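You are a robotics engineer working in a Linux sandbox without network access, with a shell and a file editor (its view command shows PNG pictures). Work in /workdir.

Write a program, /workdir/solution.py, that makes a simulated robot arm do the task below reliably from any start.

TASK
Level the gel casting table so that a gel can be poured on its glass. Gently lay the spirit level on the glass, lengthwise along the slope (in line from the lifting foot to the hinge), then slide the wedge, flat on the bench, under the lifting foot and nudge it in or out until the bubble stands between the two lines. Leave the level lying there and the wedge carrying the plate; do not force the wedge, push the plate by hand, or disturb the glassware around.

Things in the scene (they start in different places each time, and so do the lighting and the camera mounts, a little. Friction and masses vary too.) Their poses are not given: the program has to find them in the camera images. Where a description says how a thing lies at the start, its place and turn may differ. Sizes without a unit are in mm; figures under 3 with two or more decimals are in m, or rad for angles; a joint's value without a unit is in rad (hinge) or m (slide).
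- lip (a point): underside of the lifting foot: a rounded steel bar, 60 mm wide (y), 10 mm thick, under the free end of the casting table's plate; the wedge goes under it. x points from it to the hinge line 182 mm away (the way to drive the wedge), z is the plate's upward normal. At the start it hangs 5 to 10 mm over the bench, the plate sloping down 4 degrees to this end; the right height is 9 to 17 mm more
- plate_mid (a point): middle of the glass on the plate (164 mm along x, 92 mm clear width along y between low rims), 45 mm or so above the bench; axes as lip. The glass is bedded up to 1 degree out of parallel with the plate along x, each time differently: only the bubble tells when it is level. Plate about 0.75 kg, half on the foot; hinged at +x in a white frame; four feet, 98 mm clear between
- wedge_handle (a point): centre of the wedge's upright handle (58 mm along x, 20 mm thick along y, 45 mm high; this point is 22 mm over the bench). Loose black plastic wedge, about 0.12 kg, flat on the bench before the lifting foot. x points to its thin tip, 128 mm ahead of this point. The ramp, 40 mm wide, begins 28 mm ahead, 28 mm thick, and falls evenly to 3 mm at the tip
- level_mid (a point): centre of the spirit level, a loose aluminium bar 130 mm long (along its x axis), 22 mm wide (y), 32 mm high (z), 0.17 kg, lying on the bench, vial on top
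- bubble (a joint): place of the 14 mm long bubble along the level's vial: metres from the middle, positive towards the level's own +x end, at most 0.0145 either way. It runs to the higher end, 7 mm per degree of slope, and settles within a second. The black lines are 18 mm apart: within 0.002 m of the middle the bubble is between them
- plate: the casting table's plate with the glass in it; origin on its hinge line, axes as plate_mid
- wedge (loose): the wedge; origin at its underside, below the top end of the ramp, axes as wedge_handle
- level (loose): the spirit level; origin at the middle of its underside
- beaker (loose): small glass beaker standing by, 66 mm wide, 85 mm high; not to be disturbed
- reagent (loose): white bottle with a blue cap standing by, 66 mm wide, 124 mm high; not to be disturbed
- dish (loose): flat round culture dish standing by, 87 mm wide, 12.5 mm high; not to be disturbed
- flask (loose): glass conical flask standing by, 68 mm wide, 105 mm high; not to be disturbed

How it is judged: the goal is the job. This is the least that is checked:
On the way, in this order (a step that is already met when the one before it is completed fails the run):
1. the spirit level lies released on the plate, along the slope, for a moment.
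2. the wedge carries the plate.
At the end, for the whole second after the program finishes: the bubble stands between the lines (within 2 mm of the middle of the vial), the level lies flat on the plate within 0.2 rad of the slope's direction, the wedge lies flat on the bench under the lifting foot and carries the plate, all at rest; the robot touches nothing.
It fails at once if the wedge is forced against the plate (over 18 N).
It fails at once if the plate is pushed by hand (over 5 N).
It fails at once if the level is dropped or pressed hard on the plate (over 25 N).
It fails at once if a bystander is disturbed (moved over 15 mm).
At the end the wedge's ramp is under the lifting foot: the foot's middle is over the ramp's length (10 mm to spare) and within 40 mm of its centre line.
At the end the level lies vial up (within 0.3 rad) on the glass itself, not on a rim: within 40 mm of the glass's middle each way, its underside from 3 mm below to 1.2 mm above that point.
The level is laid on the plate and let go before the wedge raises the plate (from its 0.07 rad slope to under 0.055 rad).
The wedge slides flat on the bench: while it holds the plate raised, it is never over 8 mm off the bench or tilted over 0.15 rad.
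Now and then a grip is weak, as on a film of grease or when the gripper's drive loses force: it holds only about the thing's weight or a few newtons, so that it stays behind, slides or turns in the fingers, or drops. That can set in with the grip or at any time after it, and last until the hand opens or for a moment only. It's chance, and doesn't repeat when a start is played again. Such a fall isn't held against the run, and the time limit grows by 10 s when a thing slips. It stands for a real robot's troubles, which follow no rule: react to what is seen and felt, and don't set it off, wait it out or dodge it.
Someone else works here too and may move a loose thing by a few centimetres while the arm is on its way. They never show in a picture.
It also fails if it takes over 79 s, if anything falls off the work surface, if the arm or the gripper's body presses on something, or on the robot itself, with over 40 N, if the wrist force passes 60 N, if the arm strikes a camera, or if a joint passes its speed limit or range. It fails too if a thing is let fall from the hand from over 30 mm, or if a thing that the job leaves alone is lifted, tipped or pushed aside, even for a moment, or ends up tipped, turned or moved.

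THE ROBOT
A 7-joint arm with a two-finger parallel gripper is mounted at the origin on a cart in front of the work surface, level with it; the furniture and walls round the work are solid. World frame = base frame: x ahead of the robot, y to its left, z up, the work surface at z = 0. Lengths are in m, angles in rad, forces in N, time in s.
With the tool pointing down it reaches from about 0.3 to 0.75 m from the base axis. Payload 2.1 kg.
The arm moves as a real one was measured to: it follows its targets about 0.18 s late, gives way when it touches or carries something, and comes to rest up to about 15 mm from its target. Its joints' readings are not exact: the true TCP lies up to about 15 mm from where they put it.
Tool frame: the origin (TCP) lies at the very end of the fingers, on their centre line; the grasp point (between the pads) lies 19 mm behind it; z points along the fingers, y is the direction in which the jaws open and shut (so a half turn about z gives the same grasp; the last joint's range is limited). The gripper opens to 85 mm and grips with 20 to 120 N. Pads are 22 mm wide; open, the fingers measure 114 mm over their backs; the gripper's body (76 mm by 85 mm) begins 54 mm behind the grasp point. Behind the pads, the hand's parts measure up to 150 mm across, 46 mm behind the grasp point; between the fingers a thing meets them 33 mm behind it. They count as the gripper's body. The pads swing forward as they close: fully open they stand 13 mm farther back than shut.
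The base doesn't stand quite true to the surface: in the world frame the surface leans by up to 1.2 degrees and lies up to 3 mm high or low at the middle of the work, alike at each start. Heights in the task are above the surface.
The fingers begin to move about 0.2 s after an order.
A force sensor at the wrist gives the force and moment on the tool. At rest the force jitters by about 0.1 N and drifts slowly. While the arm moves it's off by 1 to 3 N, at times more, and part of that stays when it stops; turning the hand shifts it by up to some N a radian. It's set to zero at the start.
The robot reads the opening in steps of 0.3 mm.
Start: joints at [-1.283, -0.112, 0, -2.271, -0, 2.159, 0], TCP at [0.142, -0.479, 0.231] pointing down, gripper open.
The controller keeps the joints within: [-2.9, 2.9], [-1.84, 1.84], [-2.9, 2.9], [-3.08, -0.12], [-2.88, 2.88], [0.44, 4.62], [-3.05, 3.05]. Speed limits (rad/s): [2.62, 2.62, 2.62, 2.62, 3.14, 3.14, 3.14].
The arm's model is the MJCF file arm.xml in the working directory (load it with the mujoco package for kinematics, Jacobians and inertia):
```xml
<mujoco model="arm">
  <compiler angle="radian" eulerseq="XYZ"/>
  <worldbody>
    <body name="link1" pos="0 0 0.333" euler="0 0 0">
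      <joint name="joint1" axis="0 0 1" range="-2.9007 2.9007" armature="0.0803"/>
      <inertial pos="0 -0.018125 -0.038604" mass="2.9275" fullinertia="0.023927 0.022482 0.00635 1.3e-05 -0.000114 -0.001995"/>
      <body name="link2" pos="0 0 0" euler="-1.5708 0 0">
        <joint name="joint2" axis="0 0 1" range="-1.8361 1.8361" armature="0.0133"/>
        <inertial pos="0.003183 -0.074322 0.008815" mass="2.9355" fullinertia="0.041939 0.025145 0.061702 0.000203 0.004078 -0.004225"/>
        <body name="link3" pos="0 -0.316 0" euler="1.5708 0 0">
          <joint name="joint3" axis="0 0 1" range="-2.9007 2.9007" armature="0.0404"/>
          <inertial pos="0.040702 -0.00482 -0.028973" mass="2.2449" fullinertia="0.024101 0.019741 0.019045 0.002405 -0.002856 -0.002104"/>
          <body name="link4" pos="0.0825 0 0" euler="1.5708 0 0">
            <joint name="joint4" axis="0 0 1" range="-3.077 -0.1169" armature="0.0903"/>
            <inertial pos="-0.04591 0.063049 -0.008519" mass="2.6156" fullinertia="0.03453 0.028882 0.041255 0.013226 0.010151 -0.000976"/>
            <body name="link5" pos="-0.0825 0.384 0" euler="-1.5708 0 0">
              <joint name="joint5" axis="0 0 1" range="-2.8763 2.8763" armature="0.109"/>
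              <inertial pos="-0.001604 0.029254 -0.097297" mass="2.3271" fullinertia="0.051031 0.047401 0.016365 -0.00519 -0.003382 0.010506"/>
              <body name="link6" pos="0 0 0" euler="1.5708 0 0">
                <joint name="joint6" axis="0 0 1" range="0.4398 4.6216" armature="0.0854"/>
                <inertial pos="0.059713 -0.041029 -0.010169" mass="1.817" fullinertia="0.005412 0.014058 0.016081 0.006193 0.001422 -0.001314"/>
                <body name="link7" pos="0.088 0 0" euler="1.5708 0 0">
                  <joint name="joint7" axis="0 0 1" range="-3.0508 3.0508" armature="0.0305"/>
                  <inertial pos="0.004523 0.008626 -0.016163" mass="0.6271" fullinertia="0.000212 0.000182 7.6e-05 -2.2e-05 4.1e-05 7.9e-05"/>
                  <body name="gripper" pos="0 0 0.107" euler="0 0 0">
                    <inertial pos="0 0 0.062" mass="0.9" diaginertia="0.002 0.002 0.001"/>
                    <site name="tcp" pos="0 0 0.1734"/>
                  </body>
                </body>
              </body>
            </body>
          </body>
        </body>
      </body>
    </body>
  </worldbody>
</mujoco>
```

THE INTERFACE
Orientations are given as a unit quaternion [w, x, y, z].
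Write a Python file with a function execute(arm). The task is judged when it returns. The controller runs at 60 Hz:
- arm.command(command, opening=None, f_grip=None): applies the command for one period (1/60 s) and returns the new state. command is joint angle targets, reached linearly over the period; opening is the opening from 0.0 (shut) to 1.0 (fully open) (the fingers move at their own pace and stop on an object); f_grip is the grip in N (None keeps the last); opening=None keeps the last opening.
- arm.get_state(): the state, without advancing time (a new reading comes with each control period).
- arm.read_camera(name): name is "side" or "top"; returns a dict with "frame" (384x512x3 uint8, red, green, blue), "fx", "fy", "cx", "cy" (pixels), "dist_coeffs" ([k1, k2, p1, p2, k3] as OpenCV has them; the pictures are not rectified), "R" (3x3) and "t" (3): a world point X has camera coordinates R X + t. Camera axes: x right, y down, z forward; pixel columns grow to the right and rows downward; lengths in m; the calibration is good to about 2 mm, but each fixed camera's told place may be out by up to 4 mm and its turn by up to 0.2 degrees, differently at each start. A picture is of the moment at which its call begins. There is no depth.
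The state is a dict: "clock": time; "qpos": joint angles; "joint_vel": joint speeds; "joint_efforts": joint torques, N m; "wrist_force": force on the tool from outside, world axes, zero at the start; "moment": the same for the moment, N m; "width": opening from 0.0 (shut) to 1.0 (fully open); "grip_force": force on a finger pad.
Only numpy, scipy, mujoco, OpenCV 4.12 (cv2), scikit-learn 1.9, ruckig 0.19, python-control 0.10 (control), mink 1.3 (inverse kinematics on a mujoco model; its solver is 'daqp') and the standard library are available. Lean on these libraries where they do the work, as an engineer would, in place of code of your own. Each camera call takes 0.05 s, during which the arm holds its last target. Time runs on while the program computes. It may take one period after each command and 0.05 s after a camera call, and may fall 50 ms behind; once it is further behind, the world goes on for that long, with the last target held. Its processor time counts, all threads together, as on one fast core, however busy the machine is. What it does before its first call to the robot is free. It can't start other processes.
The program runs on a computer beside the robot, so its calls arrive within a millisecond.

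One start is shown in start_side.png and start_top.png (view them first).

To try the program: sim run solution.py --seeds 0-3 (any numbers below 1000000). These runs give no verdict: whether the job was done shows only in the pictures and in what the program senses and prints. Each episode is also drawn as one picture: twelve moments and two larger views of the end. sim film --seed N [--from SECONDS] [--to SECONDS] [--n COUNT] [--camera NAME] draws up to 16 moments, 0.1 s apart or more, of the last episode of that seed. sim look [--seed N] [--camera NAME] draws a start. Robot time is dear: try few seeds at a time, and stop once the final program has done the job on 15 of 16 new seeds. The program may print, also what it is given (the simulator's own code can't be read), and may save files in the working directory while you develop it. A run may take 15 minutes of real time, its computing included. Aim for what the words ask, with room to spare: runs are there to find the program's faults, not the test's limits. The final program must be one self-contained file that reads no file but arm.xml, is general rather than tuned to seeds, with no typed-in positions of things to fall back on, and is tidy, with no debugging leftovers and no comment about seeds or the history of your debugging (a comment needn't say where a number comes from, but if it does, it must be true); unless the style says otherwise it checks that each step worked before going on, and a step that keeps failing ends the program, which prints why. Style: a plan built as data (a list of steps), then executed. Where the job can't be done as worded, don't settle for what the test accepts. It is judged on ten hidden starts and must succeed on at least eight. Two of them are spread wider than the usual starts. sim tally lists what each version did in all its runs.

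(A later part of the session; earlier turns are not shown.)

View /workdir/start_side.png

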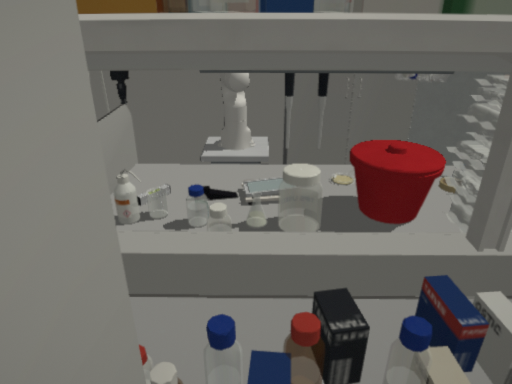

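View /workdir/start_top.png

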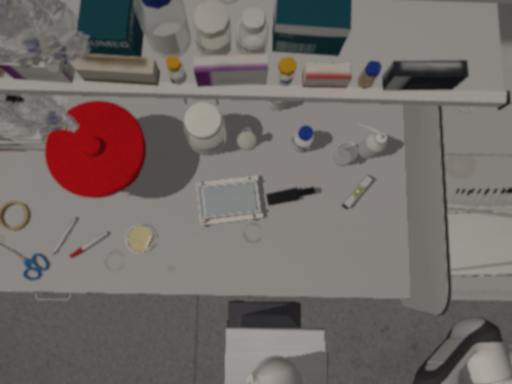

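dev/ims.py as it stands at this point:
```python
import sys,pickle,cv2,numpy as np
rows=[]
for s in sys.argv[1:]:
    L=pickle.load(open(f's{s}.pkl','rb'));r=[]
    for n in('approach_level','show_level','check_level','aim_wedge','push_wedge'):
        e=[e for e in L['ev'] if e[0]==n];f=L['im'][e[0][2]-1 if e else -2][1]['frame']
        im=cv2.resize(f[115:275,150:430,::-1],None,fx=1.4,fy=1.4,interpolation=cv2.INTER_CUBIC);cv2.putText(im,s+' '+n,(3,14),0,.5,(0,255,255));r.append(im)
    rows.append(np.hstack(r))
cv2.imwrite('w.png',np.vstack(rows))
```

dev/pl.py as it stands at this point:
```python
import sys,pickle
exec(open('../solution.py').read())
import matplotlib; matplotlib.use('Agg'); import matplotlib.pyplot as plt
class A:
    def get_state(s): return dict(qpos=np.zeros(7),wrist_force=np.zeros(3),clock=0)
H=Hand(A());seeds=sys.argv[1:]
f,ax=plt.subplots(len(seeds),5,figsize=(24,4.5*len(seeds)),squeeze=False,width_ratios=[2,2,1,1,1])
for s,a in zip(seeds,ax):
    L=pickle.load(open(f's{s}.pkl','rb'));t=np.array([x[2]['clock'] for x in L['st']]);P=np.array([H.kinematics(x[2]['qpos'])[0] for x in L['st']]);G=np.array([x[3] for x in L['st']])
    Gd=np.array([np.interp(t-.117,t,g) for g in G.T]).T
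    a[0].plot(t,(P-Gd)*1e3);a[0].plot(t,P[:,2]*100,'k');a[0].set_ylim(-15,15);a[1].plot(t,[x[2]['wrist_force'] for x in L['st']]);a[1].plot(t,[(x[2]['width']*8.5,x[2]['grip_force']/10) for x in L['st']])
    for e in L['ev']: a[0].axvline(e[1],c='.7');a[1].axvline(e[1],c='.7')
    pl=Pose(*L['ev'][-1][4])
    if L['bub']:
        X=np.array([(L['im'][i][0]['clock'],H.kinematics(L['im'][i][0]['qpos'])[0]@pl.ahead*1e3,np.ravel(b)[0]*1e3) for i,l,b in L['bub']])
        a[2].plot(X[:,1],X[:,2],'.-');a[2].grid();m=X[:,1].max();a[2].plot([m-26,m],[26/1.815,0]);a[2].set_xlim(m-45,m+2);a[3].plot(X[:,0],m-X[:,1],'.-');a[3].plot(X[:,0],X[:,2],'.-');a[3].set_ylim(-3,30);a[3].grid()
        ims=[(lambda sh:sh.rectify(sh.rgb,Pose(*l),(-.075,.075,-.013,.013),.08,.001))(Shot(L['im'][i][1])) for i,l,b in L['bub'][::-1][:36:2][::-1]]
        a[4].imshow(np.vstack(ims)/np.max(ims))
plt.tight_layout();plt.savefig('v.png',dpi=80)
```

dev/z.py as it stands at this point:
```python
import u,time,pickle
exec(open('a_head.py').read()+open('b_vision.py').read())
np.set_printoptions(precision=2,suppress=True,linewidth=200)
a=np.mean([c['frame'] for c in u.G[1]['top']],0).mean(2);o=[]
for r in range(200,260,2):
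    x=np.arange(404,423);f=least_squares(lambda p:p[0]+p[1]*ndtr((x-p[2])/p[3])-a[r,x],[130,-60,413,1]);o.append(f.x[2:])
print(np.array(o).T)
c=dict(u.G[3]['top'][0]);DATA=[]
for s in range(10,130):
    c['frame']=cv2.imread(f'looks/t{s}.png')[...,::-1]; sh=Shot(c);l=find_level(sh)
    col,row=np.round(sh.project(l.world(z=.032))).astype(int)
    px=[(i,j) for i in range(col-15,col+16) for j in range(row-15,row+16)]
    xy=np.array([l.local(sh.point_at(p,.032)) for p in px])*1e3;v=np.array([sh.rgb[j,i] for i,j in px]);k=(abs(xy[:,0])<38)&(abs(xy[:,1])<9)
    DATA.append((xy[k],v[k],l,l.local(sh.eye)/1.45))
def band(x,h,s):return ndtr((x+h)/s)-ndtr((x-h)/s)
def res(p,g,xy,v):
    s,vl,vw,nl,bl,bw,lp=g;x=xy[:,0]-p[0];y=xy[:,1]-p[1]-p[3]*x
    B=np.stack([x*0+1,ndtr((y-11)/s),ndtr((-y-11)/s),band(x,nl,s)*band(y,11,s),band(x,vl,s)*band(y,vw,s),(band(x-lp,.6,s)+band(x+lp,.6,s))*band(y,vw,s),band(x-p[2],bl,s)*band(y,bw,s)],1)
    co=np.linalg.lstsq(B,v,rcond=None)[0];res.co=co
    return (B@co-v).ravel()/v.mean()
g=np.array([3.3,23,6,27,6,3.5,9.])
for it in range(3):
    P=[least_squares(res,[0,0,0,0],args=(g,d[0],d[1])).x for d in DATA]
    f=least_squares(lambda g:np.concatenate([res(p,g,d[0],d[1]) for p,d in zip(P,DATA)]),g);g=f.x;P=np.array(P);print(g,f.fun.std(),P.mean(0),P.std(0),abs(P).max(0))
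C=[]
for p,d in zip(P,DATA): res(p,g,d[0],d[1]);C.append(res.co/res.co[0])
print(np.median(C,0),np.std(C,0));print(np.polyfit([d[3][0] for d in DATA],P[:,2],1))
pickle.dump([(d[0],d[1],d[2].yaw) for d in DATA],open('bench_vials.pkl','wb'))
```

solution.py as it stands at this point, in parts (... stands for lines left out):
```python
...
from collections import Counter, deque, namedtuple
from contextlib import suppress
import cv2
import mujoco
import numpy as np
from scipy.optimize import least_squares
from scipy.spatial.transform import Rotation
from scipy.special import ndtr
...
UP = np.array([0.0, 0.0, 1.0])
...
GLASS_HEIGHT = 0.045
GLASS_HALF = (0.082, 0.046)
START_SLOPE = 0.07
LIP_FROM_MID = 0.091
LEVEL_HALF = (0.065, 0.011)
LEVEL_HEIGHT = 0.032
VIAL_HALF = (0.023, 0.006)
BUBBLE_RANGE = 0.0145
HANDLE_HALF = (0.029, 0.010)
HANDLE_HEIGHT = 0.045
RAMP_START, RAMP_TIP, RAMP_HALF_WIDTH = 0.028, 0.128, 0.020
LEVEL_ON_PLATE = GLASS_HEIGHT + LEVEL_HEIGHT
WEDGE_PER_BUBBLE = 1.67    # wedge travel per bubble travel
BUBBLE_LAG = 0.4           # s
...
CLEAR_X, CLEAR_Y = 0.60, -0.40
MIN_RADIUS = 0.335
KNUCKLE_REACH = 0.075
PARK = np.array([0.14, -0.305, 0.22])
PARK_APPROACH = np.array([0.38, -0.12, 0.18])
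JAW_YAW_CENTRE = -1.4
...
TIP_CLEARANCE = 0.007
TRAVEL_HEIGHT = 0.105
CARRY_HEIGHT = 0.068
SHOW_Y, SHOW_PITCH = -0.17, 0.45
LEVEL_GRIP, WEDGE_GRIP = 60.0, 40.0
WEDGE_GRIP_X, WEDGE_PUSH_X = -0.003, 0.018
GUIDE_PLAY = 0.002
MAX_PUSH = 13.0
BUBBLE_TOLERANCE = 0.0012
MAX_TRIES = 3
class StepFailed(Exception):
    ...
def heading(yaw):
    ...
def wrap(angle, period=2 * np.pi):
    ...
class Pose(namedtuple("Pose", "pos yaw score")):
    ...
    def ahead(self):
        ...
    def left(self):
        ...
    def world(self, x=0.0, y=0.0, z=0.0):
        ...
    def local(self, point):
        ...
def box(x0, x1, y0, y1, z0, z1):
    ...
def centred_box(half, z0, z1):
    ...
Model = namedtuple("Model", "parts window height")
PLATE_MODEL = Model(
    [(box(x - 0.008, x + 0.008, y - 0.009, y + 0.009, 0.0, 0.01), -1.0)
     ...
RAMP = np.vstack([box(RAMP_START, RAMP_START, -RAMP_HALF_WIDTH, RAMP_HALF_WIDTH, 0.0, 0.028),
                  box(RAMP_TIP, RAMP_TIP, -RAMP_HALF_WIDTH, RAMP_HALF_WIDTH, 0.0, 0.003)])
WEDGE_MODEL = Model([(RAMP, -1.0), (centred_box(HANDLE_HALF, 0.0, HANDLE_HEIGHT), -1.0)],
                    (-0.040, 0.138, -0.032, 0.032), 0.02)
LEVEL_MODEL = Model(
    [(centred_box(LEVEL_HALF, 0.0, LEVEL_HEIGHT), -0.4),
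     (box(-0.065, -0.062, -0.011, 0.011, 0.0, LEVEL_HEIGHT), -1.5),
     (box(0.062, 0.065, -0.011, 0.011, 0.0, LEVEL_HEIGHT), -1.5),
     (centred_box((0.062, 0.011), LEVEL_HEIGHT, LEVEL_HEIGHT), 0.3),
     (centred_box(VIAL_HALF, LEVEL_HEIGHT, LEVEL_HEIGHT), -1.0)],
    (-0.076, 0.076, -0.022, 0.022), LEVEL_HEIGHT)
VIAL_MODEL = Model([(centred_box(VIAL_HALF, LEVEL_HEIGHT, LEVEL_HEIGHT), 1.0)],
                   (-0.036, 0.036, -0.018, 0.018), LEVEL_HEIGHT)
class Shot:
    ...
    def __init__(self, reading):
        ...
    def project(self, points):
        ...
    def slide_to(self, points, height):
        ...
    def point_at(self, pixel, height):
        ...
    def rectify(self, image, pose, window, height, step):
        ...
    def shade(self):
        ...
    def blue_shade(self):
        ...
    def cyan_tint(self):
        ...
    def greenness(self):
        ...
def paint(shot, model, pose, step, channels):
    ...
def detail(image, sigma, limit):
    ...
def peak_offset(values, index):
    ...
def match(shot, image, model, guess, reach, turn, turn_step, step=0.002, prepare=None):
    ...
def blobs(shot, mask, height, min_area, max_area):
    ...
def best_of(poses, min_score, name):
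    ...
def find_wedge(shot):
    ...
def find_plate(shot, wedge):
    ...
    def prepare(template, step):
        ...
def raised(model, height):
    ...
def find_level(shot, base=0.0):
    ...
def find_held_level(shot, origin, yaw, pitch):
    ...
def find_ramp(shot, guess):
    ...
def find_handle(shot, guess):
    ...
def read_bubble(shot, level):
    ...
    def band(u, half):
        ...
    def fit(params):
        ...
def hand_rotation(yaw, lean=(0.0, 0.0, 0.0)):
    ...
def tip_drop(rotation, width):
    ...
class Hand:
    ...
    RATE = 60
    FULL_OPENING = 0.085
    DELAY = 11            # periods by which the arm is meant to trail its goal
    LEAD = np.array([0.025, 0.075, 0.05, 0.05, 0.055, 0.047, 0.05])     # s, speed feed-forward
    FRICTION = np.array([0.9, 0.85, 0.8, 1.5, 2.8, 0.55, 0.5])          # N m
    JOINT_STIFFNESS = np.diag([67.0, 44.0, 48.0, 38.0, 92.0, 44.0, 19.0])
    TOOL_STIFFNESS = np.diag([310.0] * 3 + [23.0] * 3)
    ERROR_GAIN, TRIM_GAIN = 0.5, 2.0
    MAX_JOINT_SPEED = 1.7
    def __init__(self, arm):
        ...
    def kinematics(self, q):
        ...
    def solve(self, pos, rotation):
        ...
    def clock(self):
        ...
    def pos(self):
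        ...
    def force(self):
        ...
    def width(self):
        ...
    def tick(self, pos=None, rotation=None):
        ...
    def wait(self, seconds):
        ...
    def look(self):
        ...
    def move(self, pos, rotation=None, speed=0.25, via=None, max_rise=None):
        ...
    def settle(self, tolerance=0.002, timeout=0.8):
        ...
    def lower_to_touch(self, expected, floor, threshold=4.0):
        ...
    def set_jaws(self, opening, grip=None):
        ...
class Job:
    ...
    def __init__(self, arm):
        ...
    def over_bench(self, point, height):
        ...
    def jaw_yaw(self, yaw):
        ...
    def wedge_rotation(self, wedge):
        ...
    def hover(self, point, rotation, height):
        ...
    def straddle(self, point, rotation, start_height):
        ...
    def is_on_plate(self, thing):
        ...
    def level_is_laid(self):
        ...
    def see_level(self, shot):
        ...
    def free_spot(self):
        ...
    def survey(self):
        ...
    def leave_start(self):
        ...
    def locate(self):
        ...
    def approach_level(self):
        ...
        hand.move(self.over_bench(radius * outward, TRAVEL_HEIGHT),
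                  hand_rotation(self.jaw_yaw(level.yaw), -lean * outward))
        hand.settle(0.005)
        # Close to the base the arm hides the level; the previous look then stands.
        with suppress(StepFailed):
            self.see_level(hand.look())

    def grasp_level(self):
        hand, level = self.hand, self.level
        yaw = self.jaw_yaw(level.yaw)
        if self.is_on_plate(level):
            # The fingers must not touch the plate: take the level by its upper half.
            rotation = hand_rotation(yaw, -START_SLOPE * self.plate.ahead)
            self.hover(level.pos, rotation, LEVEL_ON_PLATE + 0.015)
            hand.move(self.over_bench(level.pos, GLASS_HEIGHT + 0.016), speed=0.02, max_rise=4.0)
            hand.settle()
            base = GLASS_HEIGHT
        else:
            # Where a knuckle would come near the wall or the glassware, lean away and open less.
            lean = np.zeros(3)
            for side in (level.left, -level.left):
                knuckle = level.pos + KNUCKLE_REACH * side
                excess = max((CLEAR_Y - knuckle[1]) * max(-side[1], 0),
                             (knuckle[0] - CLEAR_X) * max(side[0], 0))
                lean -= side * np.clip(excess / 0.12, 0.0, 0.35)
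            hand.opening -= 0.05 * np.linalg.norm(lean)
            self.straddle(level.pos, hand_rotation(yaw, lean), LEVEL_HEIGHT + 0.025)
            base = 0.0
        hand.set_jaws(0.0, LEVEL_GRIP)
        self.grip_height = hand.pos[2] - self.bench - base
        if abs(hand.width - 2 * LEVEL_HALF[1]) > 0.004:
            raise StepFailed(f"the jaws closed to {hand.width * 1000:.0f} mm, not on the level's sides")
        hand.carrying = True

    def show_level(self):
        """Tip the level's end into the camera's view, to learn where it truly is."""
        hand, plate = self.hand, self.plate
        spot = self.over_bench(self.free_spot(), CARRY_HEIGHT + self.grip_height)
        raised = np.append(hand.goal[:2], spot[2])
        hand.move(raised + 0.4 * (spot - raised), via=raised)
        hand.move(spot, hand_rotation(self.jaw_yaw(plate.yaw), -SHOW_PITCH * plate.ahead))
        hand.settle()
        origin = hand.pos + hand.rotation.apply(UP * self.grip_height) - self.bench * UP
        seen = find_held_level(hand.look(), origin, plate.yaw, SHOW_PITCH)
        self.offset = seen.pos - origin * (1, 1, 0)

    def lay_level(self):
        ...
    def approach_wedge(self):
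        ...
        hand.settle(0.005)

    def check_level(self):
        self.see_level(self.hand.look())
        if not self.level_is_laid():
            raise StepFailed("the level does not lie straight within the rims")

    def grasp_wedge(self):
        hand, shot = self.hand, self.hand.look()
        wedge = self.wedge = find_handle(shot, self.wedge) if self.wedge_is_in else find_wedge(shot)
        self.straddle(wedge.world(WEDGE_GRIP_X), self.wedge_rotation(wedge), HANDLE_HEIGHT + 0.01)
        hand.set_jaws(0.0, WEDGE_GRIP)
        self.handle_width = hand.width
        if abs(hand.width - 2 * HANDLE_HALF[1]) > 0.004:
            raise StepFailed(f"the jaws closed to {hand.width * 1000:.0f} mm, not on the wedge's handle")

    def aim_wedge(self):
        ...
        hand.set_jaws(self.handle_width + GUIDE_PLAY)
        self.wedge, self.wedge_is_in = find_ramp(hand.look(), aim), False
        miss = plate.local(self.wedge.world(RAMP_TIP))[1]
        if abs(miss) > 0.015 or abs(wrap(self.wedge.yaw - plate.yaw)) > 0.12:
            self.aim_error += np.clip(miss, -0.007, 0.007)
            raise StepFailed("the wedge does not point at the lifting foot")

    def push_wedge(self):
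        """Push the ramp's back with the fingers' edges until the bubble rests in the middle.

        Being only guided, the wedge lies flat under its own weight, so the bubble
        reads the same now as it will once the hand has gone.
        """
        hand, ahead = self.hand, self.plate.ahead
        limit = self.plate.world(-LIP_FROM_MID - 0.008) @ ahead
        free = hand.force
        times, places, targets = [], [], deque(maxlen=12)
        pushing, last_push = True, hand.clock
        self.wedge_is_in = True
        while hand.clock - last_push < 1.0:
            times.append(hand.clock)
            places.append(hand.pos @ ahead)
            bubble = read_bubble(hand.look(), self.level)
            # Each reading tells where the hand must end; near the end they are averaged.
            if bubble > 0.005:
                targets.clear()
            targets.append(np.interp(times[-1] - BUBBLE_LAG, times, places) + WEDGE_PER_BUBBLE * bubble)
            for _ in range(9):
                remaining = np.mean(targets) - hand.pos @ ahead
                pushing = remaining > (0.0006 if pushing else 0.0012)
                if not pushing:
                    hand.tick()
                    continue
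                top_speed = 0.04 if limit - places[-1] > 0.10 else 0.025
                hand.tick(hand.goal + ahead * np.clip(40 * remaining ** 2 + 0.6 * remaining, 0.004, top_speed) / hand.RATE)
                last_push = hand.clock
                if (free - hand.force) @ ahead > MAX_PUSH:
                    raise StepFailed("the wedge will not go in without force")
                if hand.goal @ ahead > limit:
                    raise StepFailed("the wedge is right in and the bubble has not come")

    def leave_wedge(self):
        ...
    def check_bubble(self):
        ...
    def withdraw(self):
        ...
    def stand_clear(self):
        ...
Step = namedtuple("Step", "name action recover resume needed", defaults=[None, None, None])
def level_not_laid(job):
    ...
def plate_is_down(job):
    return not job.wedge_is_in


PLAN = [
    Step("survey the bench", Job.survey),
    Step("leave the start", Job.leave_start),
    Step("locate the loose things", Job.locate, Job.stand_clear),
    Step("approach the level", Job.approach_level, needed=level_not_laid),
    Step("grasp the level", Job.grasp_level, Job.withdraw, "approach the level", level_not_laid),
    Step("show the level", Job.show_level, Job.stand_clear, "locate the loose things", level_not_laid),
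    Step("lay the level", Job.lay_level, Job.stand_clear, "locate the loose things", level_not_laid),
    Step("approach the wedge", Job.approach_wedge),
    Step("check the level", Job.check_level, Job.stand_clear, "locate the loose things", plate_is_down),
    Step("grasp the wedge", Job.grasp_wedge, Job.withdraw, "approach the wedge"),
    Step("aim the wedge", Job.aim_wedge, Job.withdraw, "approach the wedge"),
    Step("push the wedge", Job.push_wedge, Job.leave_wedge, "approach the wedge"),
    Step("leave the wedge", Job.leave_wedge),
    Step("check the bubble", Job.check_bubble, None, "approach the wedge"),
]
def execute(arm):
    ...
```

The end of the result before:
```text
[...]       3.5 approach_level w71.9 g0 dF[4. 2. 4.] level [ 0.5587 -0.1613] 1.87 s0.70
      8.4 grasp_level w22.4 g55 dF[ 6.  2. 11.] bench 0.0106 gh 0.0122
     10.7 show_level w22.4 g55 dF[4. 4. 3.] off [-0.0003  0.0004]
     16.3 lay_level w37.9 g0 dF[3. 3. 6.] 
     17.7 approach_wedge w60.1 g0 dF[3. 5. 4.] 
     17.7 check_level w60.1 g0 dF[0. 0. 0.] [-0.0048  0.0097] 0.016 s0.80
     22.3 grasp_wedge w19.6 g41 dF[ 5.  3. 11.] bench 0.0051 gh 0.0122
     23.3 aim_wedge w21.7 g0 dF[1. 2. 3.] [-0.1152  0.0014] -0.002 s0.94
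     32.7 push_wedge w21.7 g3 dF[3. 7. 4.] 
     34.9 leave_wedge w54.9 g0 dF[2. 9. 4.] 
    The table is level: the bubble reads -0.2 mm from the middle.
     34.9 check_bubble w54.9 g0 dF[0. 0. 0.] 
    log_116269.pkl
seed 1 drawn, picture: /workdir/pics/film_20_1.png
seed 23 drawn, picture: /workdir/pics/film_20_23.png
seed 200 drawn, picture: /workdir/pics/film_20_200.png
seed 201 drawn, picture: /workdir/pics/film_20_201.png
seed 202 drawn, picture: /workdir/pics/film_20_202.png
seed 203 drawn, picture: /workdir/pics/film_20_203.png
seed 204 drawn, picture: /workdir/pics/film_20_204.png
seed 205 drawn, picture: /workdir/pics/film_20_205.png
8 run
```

```bash
cd /workdir/dev; sed -i 's/t-.117/t-.183/' pl.py; python3 pl.py 201 23 203; python3 ims.py 1 23 200 201 203 204; sim tally | tail -3; sim film --seed 201 --from 10 --to 17 --n 12 --camera side
```

View /workdir/dev/v.png

View /workdir/dev/w.png

```text
version 4, dev/logged.py: 4 runs, on seeds 12,23,86,108; peak wrist force 22 N, highest fall 0 mm, largest shift of a thing to be left alone 0 mm
version 5, dev/logged.py: 8 runs, on seeds 1,23,200-205; peak wrist force 13 N, highest fall 10 mm, largest shift of a thing to be left alone 10 mm
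The program as it stands hasn't run.
picture: /workdir/dev/pics/part_0_201.png
```

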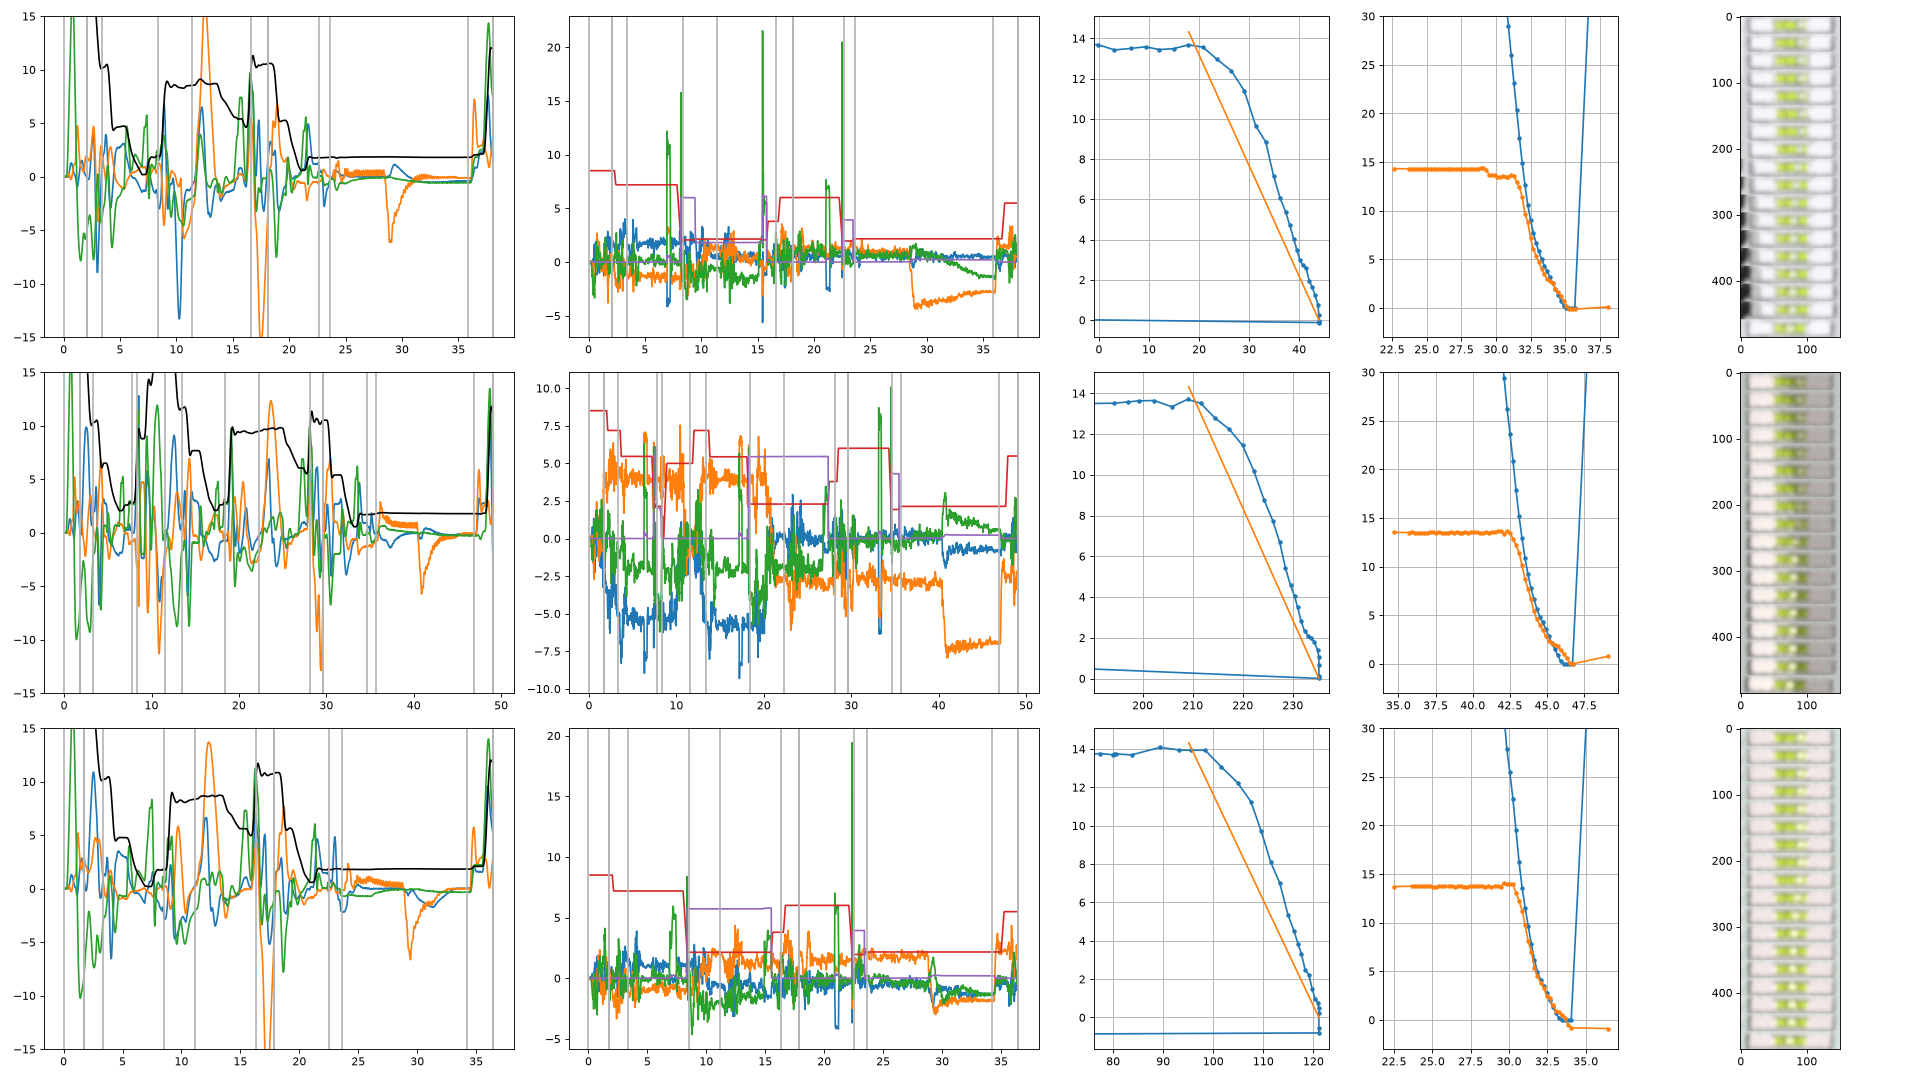

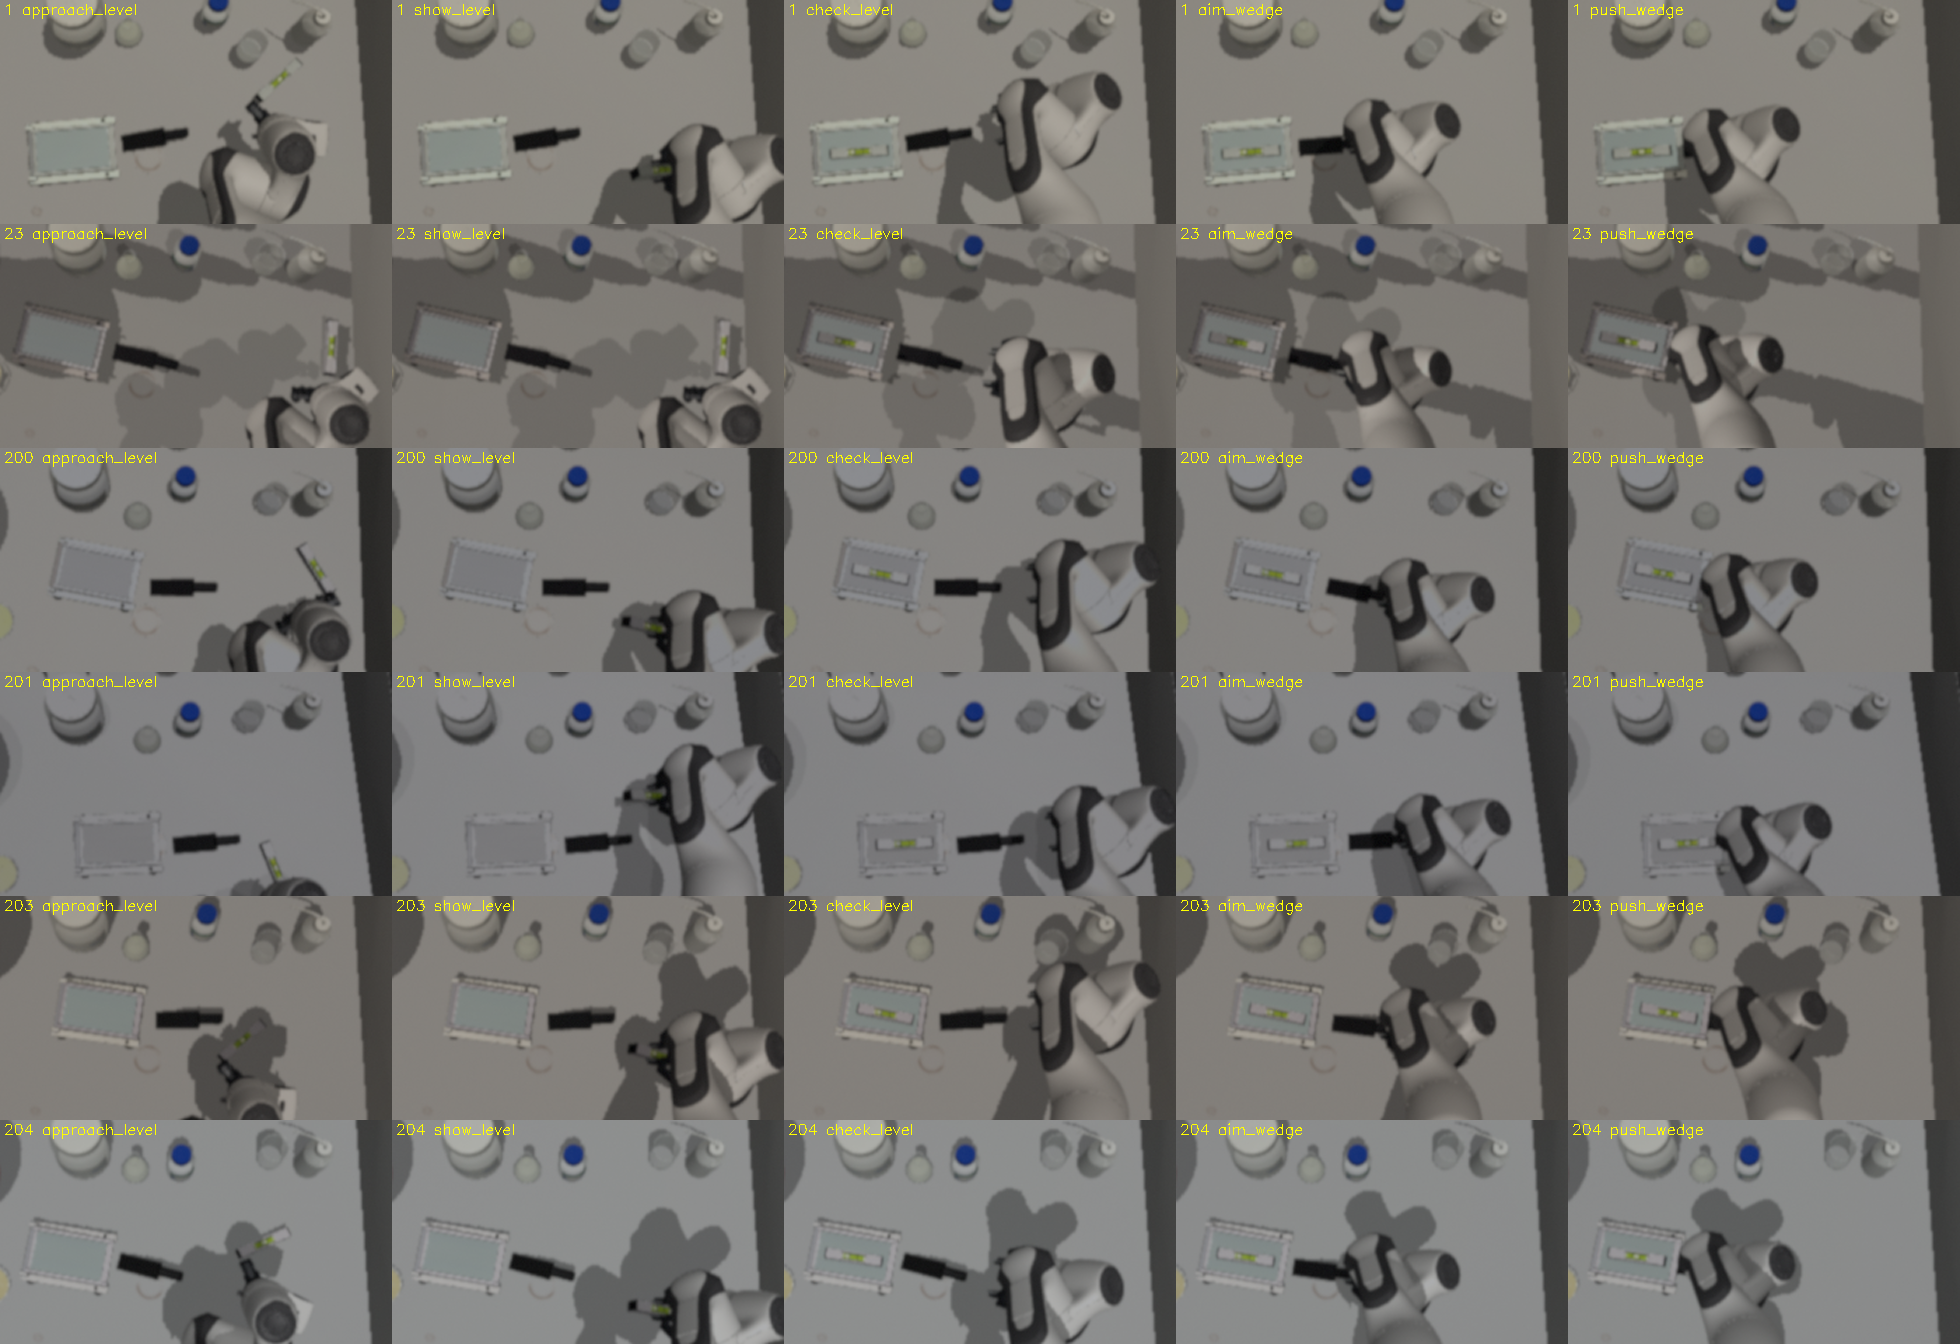

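```bash
cd /workdir/dev; rm -rf pics; cp s*.pkl old/; cat > df.py <<'E'
import sys,pickle,cv2,numpy as np
r=[]
for s in sys.argv[1:]:
    L=pickle.load(open(f's{s}.pkl','rb'));a,b=[L['im'][i][1]['frame'][90:290,110:430,::-1].astype(float) for i in(0,-2)]
    im=cv2.resize(np.clip(b*.6+3*abs(a-b),0,255).astype(np.uint8),None,fx=1.5,fy=1.5);cv2.putText(im,s,(3,14),0,.5,(0,255,255));r.append(im)
while len(r)%4:r.append(r[0]*0)
cv2.imwrite('w.png',np.vstack([np.hstack(r[i:i+4]) for i in range(0,len(r),4)]))
E
python3 df.py 1 23 200 201 202 203 204 205
cat > td.py <<'E'
import sys,pickle
exec(open('../solution.py').read())
import matplotlib; matplotlib.use('Agg'); import matplotlib.pyplot as plt
np.set_printoptions(precision=4,suppress=True,linewidth=200)
class A:
    def get_state(s): return dict(qpos=np.zeros(7),wrist_force=np.zeros(3),clock=0)
H=Hand(A());n=len(sys.argv)-1;f,ax=plt.subplots((n+3)//4,4,figsize=(22,3.6*((n+3)//4)));D=[]
for s,a in zip(sys.argv[1:],ax.flat):
    L=pickle.load(open(f's{s}.pkl','rb'));t=np.array([x[2]['clock'] for x in L['st']]);P=np.array([H.kinematics(x[2]['qpos'])[0] for x in L['st']]);F=np.array([x[2]['wrist_force'] for x in L['st']])
    E={e[0]:e for e in L['ev']};k=(t>E['lay_level'][1]-4)&(t<E['lay_level'][1]-.3);pg=P[np.searchsorted(t,E['grasp_level'][1])];pl=P[k][P[k,2].argmin()];print(s,pg,pl,pl[2]-pg[2]);D.append(pl-pg)
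    a.plot(t[k],F[k,2]);a.plot(t[k],(P[k,2]-pg[2]-.035)*200);a.plot(t[k],np.array([x[2]['grip_force'] for x in L['st']])[k]/10);a.set_title(s);a.set_ylim(-5,9);a.grid()
D=np.array(D);X=np.c_[D[:,:2],np.ones(len(D))];c=least_squares(lambda c:(X@c-D[:,2])*1e3,np.zeros(3),loss='soft_l1').x;print(c,D[:,2]-X@c)
plt.tight_layout();plt.savefig('v.png',dpi=80)
E
python3 td.py 0 2 12 86 1 23 200 201 202 203 204 205
```

View /workdir/dev/w.png

View /workdir/dev/v.png

```text
0 [ 0.5306 -0.2637  0.0218] [0.4301 0.2456 0.0571] 0.03532505233301472
2 [ 0.5605 -0.2531  0.0216] [0.4925 0.3127 0.0561] 0.03445255997344504
12 [ 0.3787 -0.2551  0.0202] [0.6144 0.0369 0.0535] 0.033215189492220076
86 [ 0.6443 -0.2702  0.0288] [0.5393 0.1015 0.063 ] 0.034221347712948214
1 [ 0.6206 -0.2223  0.0251] [0.4702 0.257  0.0561] 0.031046320418537526
23 [ 0.5514 -0.3819  0.0283] [0.5408 0.2669 0.0551] 0.02677367082268306
200 [ 0.5738 -0.3229  0.0211] [0.5538 0.1877 0.0491] 0.027944976735135296
201 [ 0.375  -0.2009  0.0193] [0.4564 0.1507 0.0461] 0.026845828478548966
202 [ 0.511  -0.2545  0.0202] [0.625  0.0927 0.0517] 0.0315532496955484
203 [ 0.4891 -0.1334  0.0178] [0.5552 0.1944 0.0495] 0.03174958610293263
204 [ 0.5501 -0.1862  0.0221] [0.5167 0.2635 0.0519] 0.02984045919949338
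205 [ 0.5591 -0.1617  0.0228] [0.565  0.2588 0.0549] 0.03214387727183912
[-0.0105 -0.0192  0.0394] [ 0.0046  0.0052  0.0019  0.0008 -0.0008 -0.0003 -0.0019 -0.005  -0.     -0.0007 -0.0013  0.0009]
```

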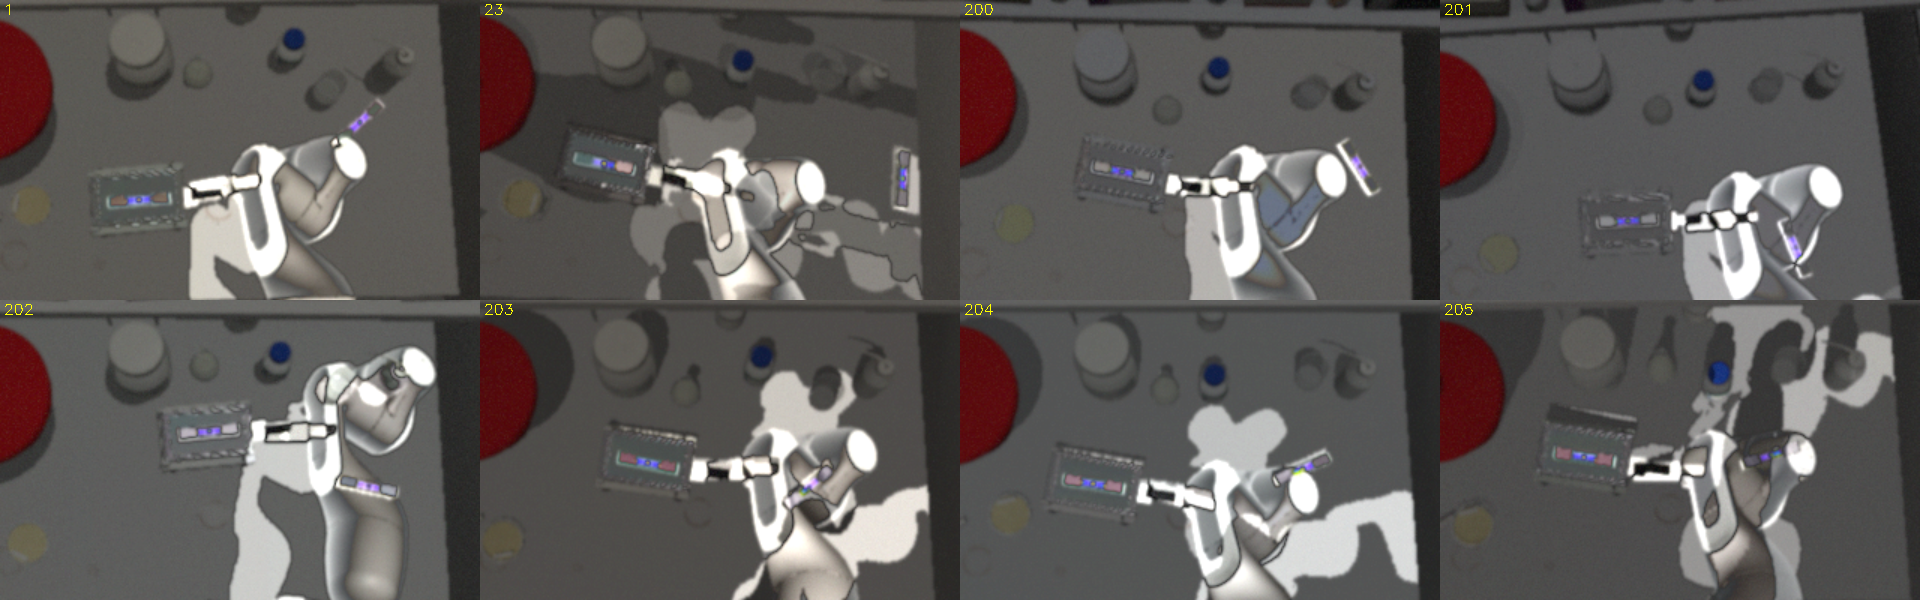

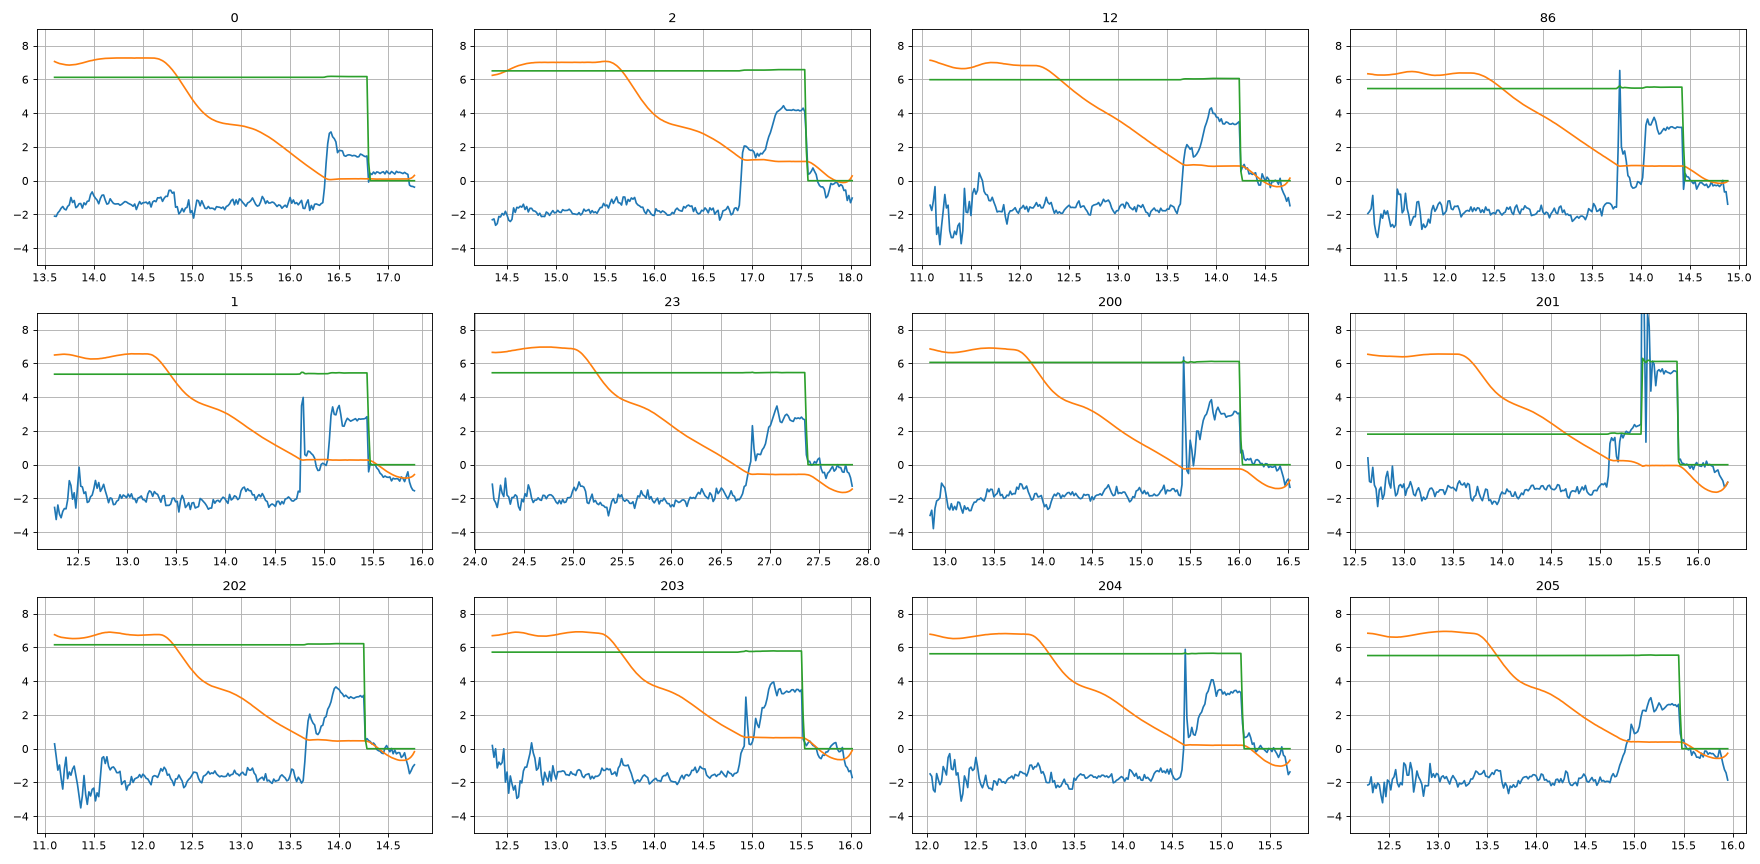

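```bash
cd /workdir/dev; cat > z.py <<'E'
import pickle
exec(open('../solution.py').read())
L=pickle.load(open('s202.pkl','rb'));E={e[0]:e for e in L['ev']};print(E['grasp_wedge'][4],E['aim_wedge'][4],E['aim_wedge'][5]);r=[]
O=Pose(np.zeros(3),0,0)
for i in(0,E['show_level'][2]-1,E['push_wedge'][2]-1,-2):
    sh=Shot(L['im'][i][1]);im=sh.rectify(sh.rgb,O,(.5,.85,-.4,.2),0,.001).transpose(1,0,2)[::-1,::-1,::-1].copy()*1.5;im[::50,::50]=(0,0,255);r.append(im)
cv2.imwrite('w.png',np.clip(np.vstack([np.hstack(r[:2]),np.hstack(r[2:])]),0,255).astype(np.uint8))
r=[cv2.resize(cv2.convertScaleAbs(cv2.imread(f'looks/t{s}.png')[105:180,225:400],alpha=1.4),None,fx=2.7,fy=2.7,interpolation=cv2.INTER_CUBIC) for s in range(10,34)]
cv2.imwrite('v.png',np.vstack([np.hstack(r[i:i+4]) for i in range(0,24,4)]))
E
python3 z.py; cd ..; sim film --seed 202 --from 15.5 --to 25 --n 12 --camera side
```

View /workdir/dev/w.png

View /workdir/dev/v.png

```text
(array([ 0.63721263, -0.16099294,  0.        ]), np.float64(1.6005403590792104), 0.8938736915588379) (array([ 0.65292959, -0.16393792,  0.        ]), np.float64(1.6841490990467514), 0.9213265776634216) (array([0.62789154, 0.09389768, 0.        ]), np.float64(1.665339223648599), 0.7150986790657043)
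picture: /workdir/pics/part_1_202.png
```

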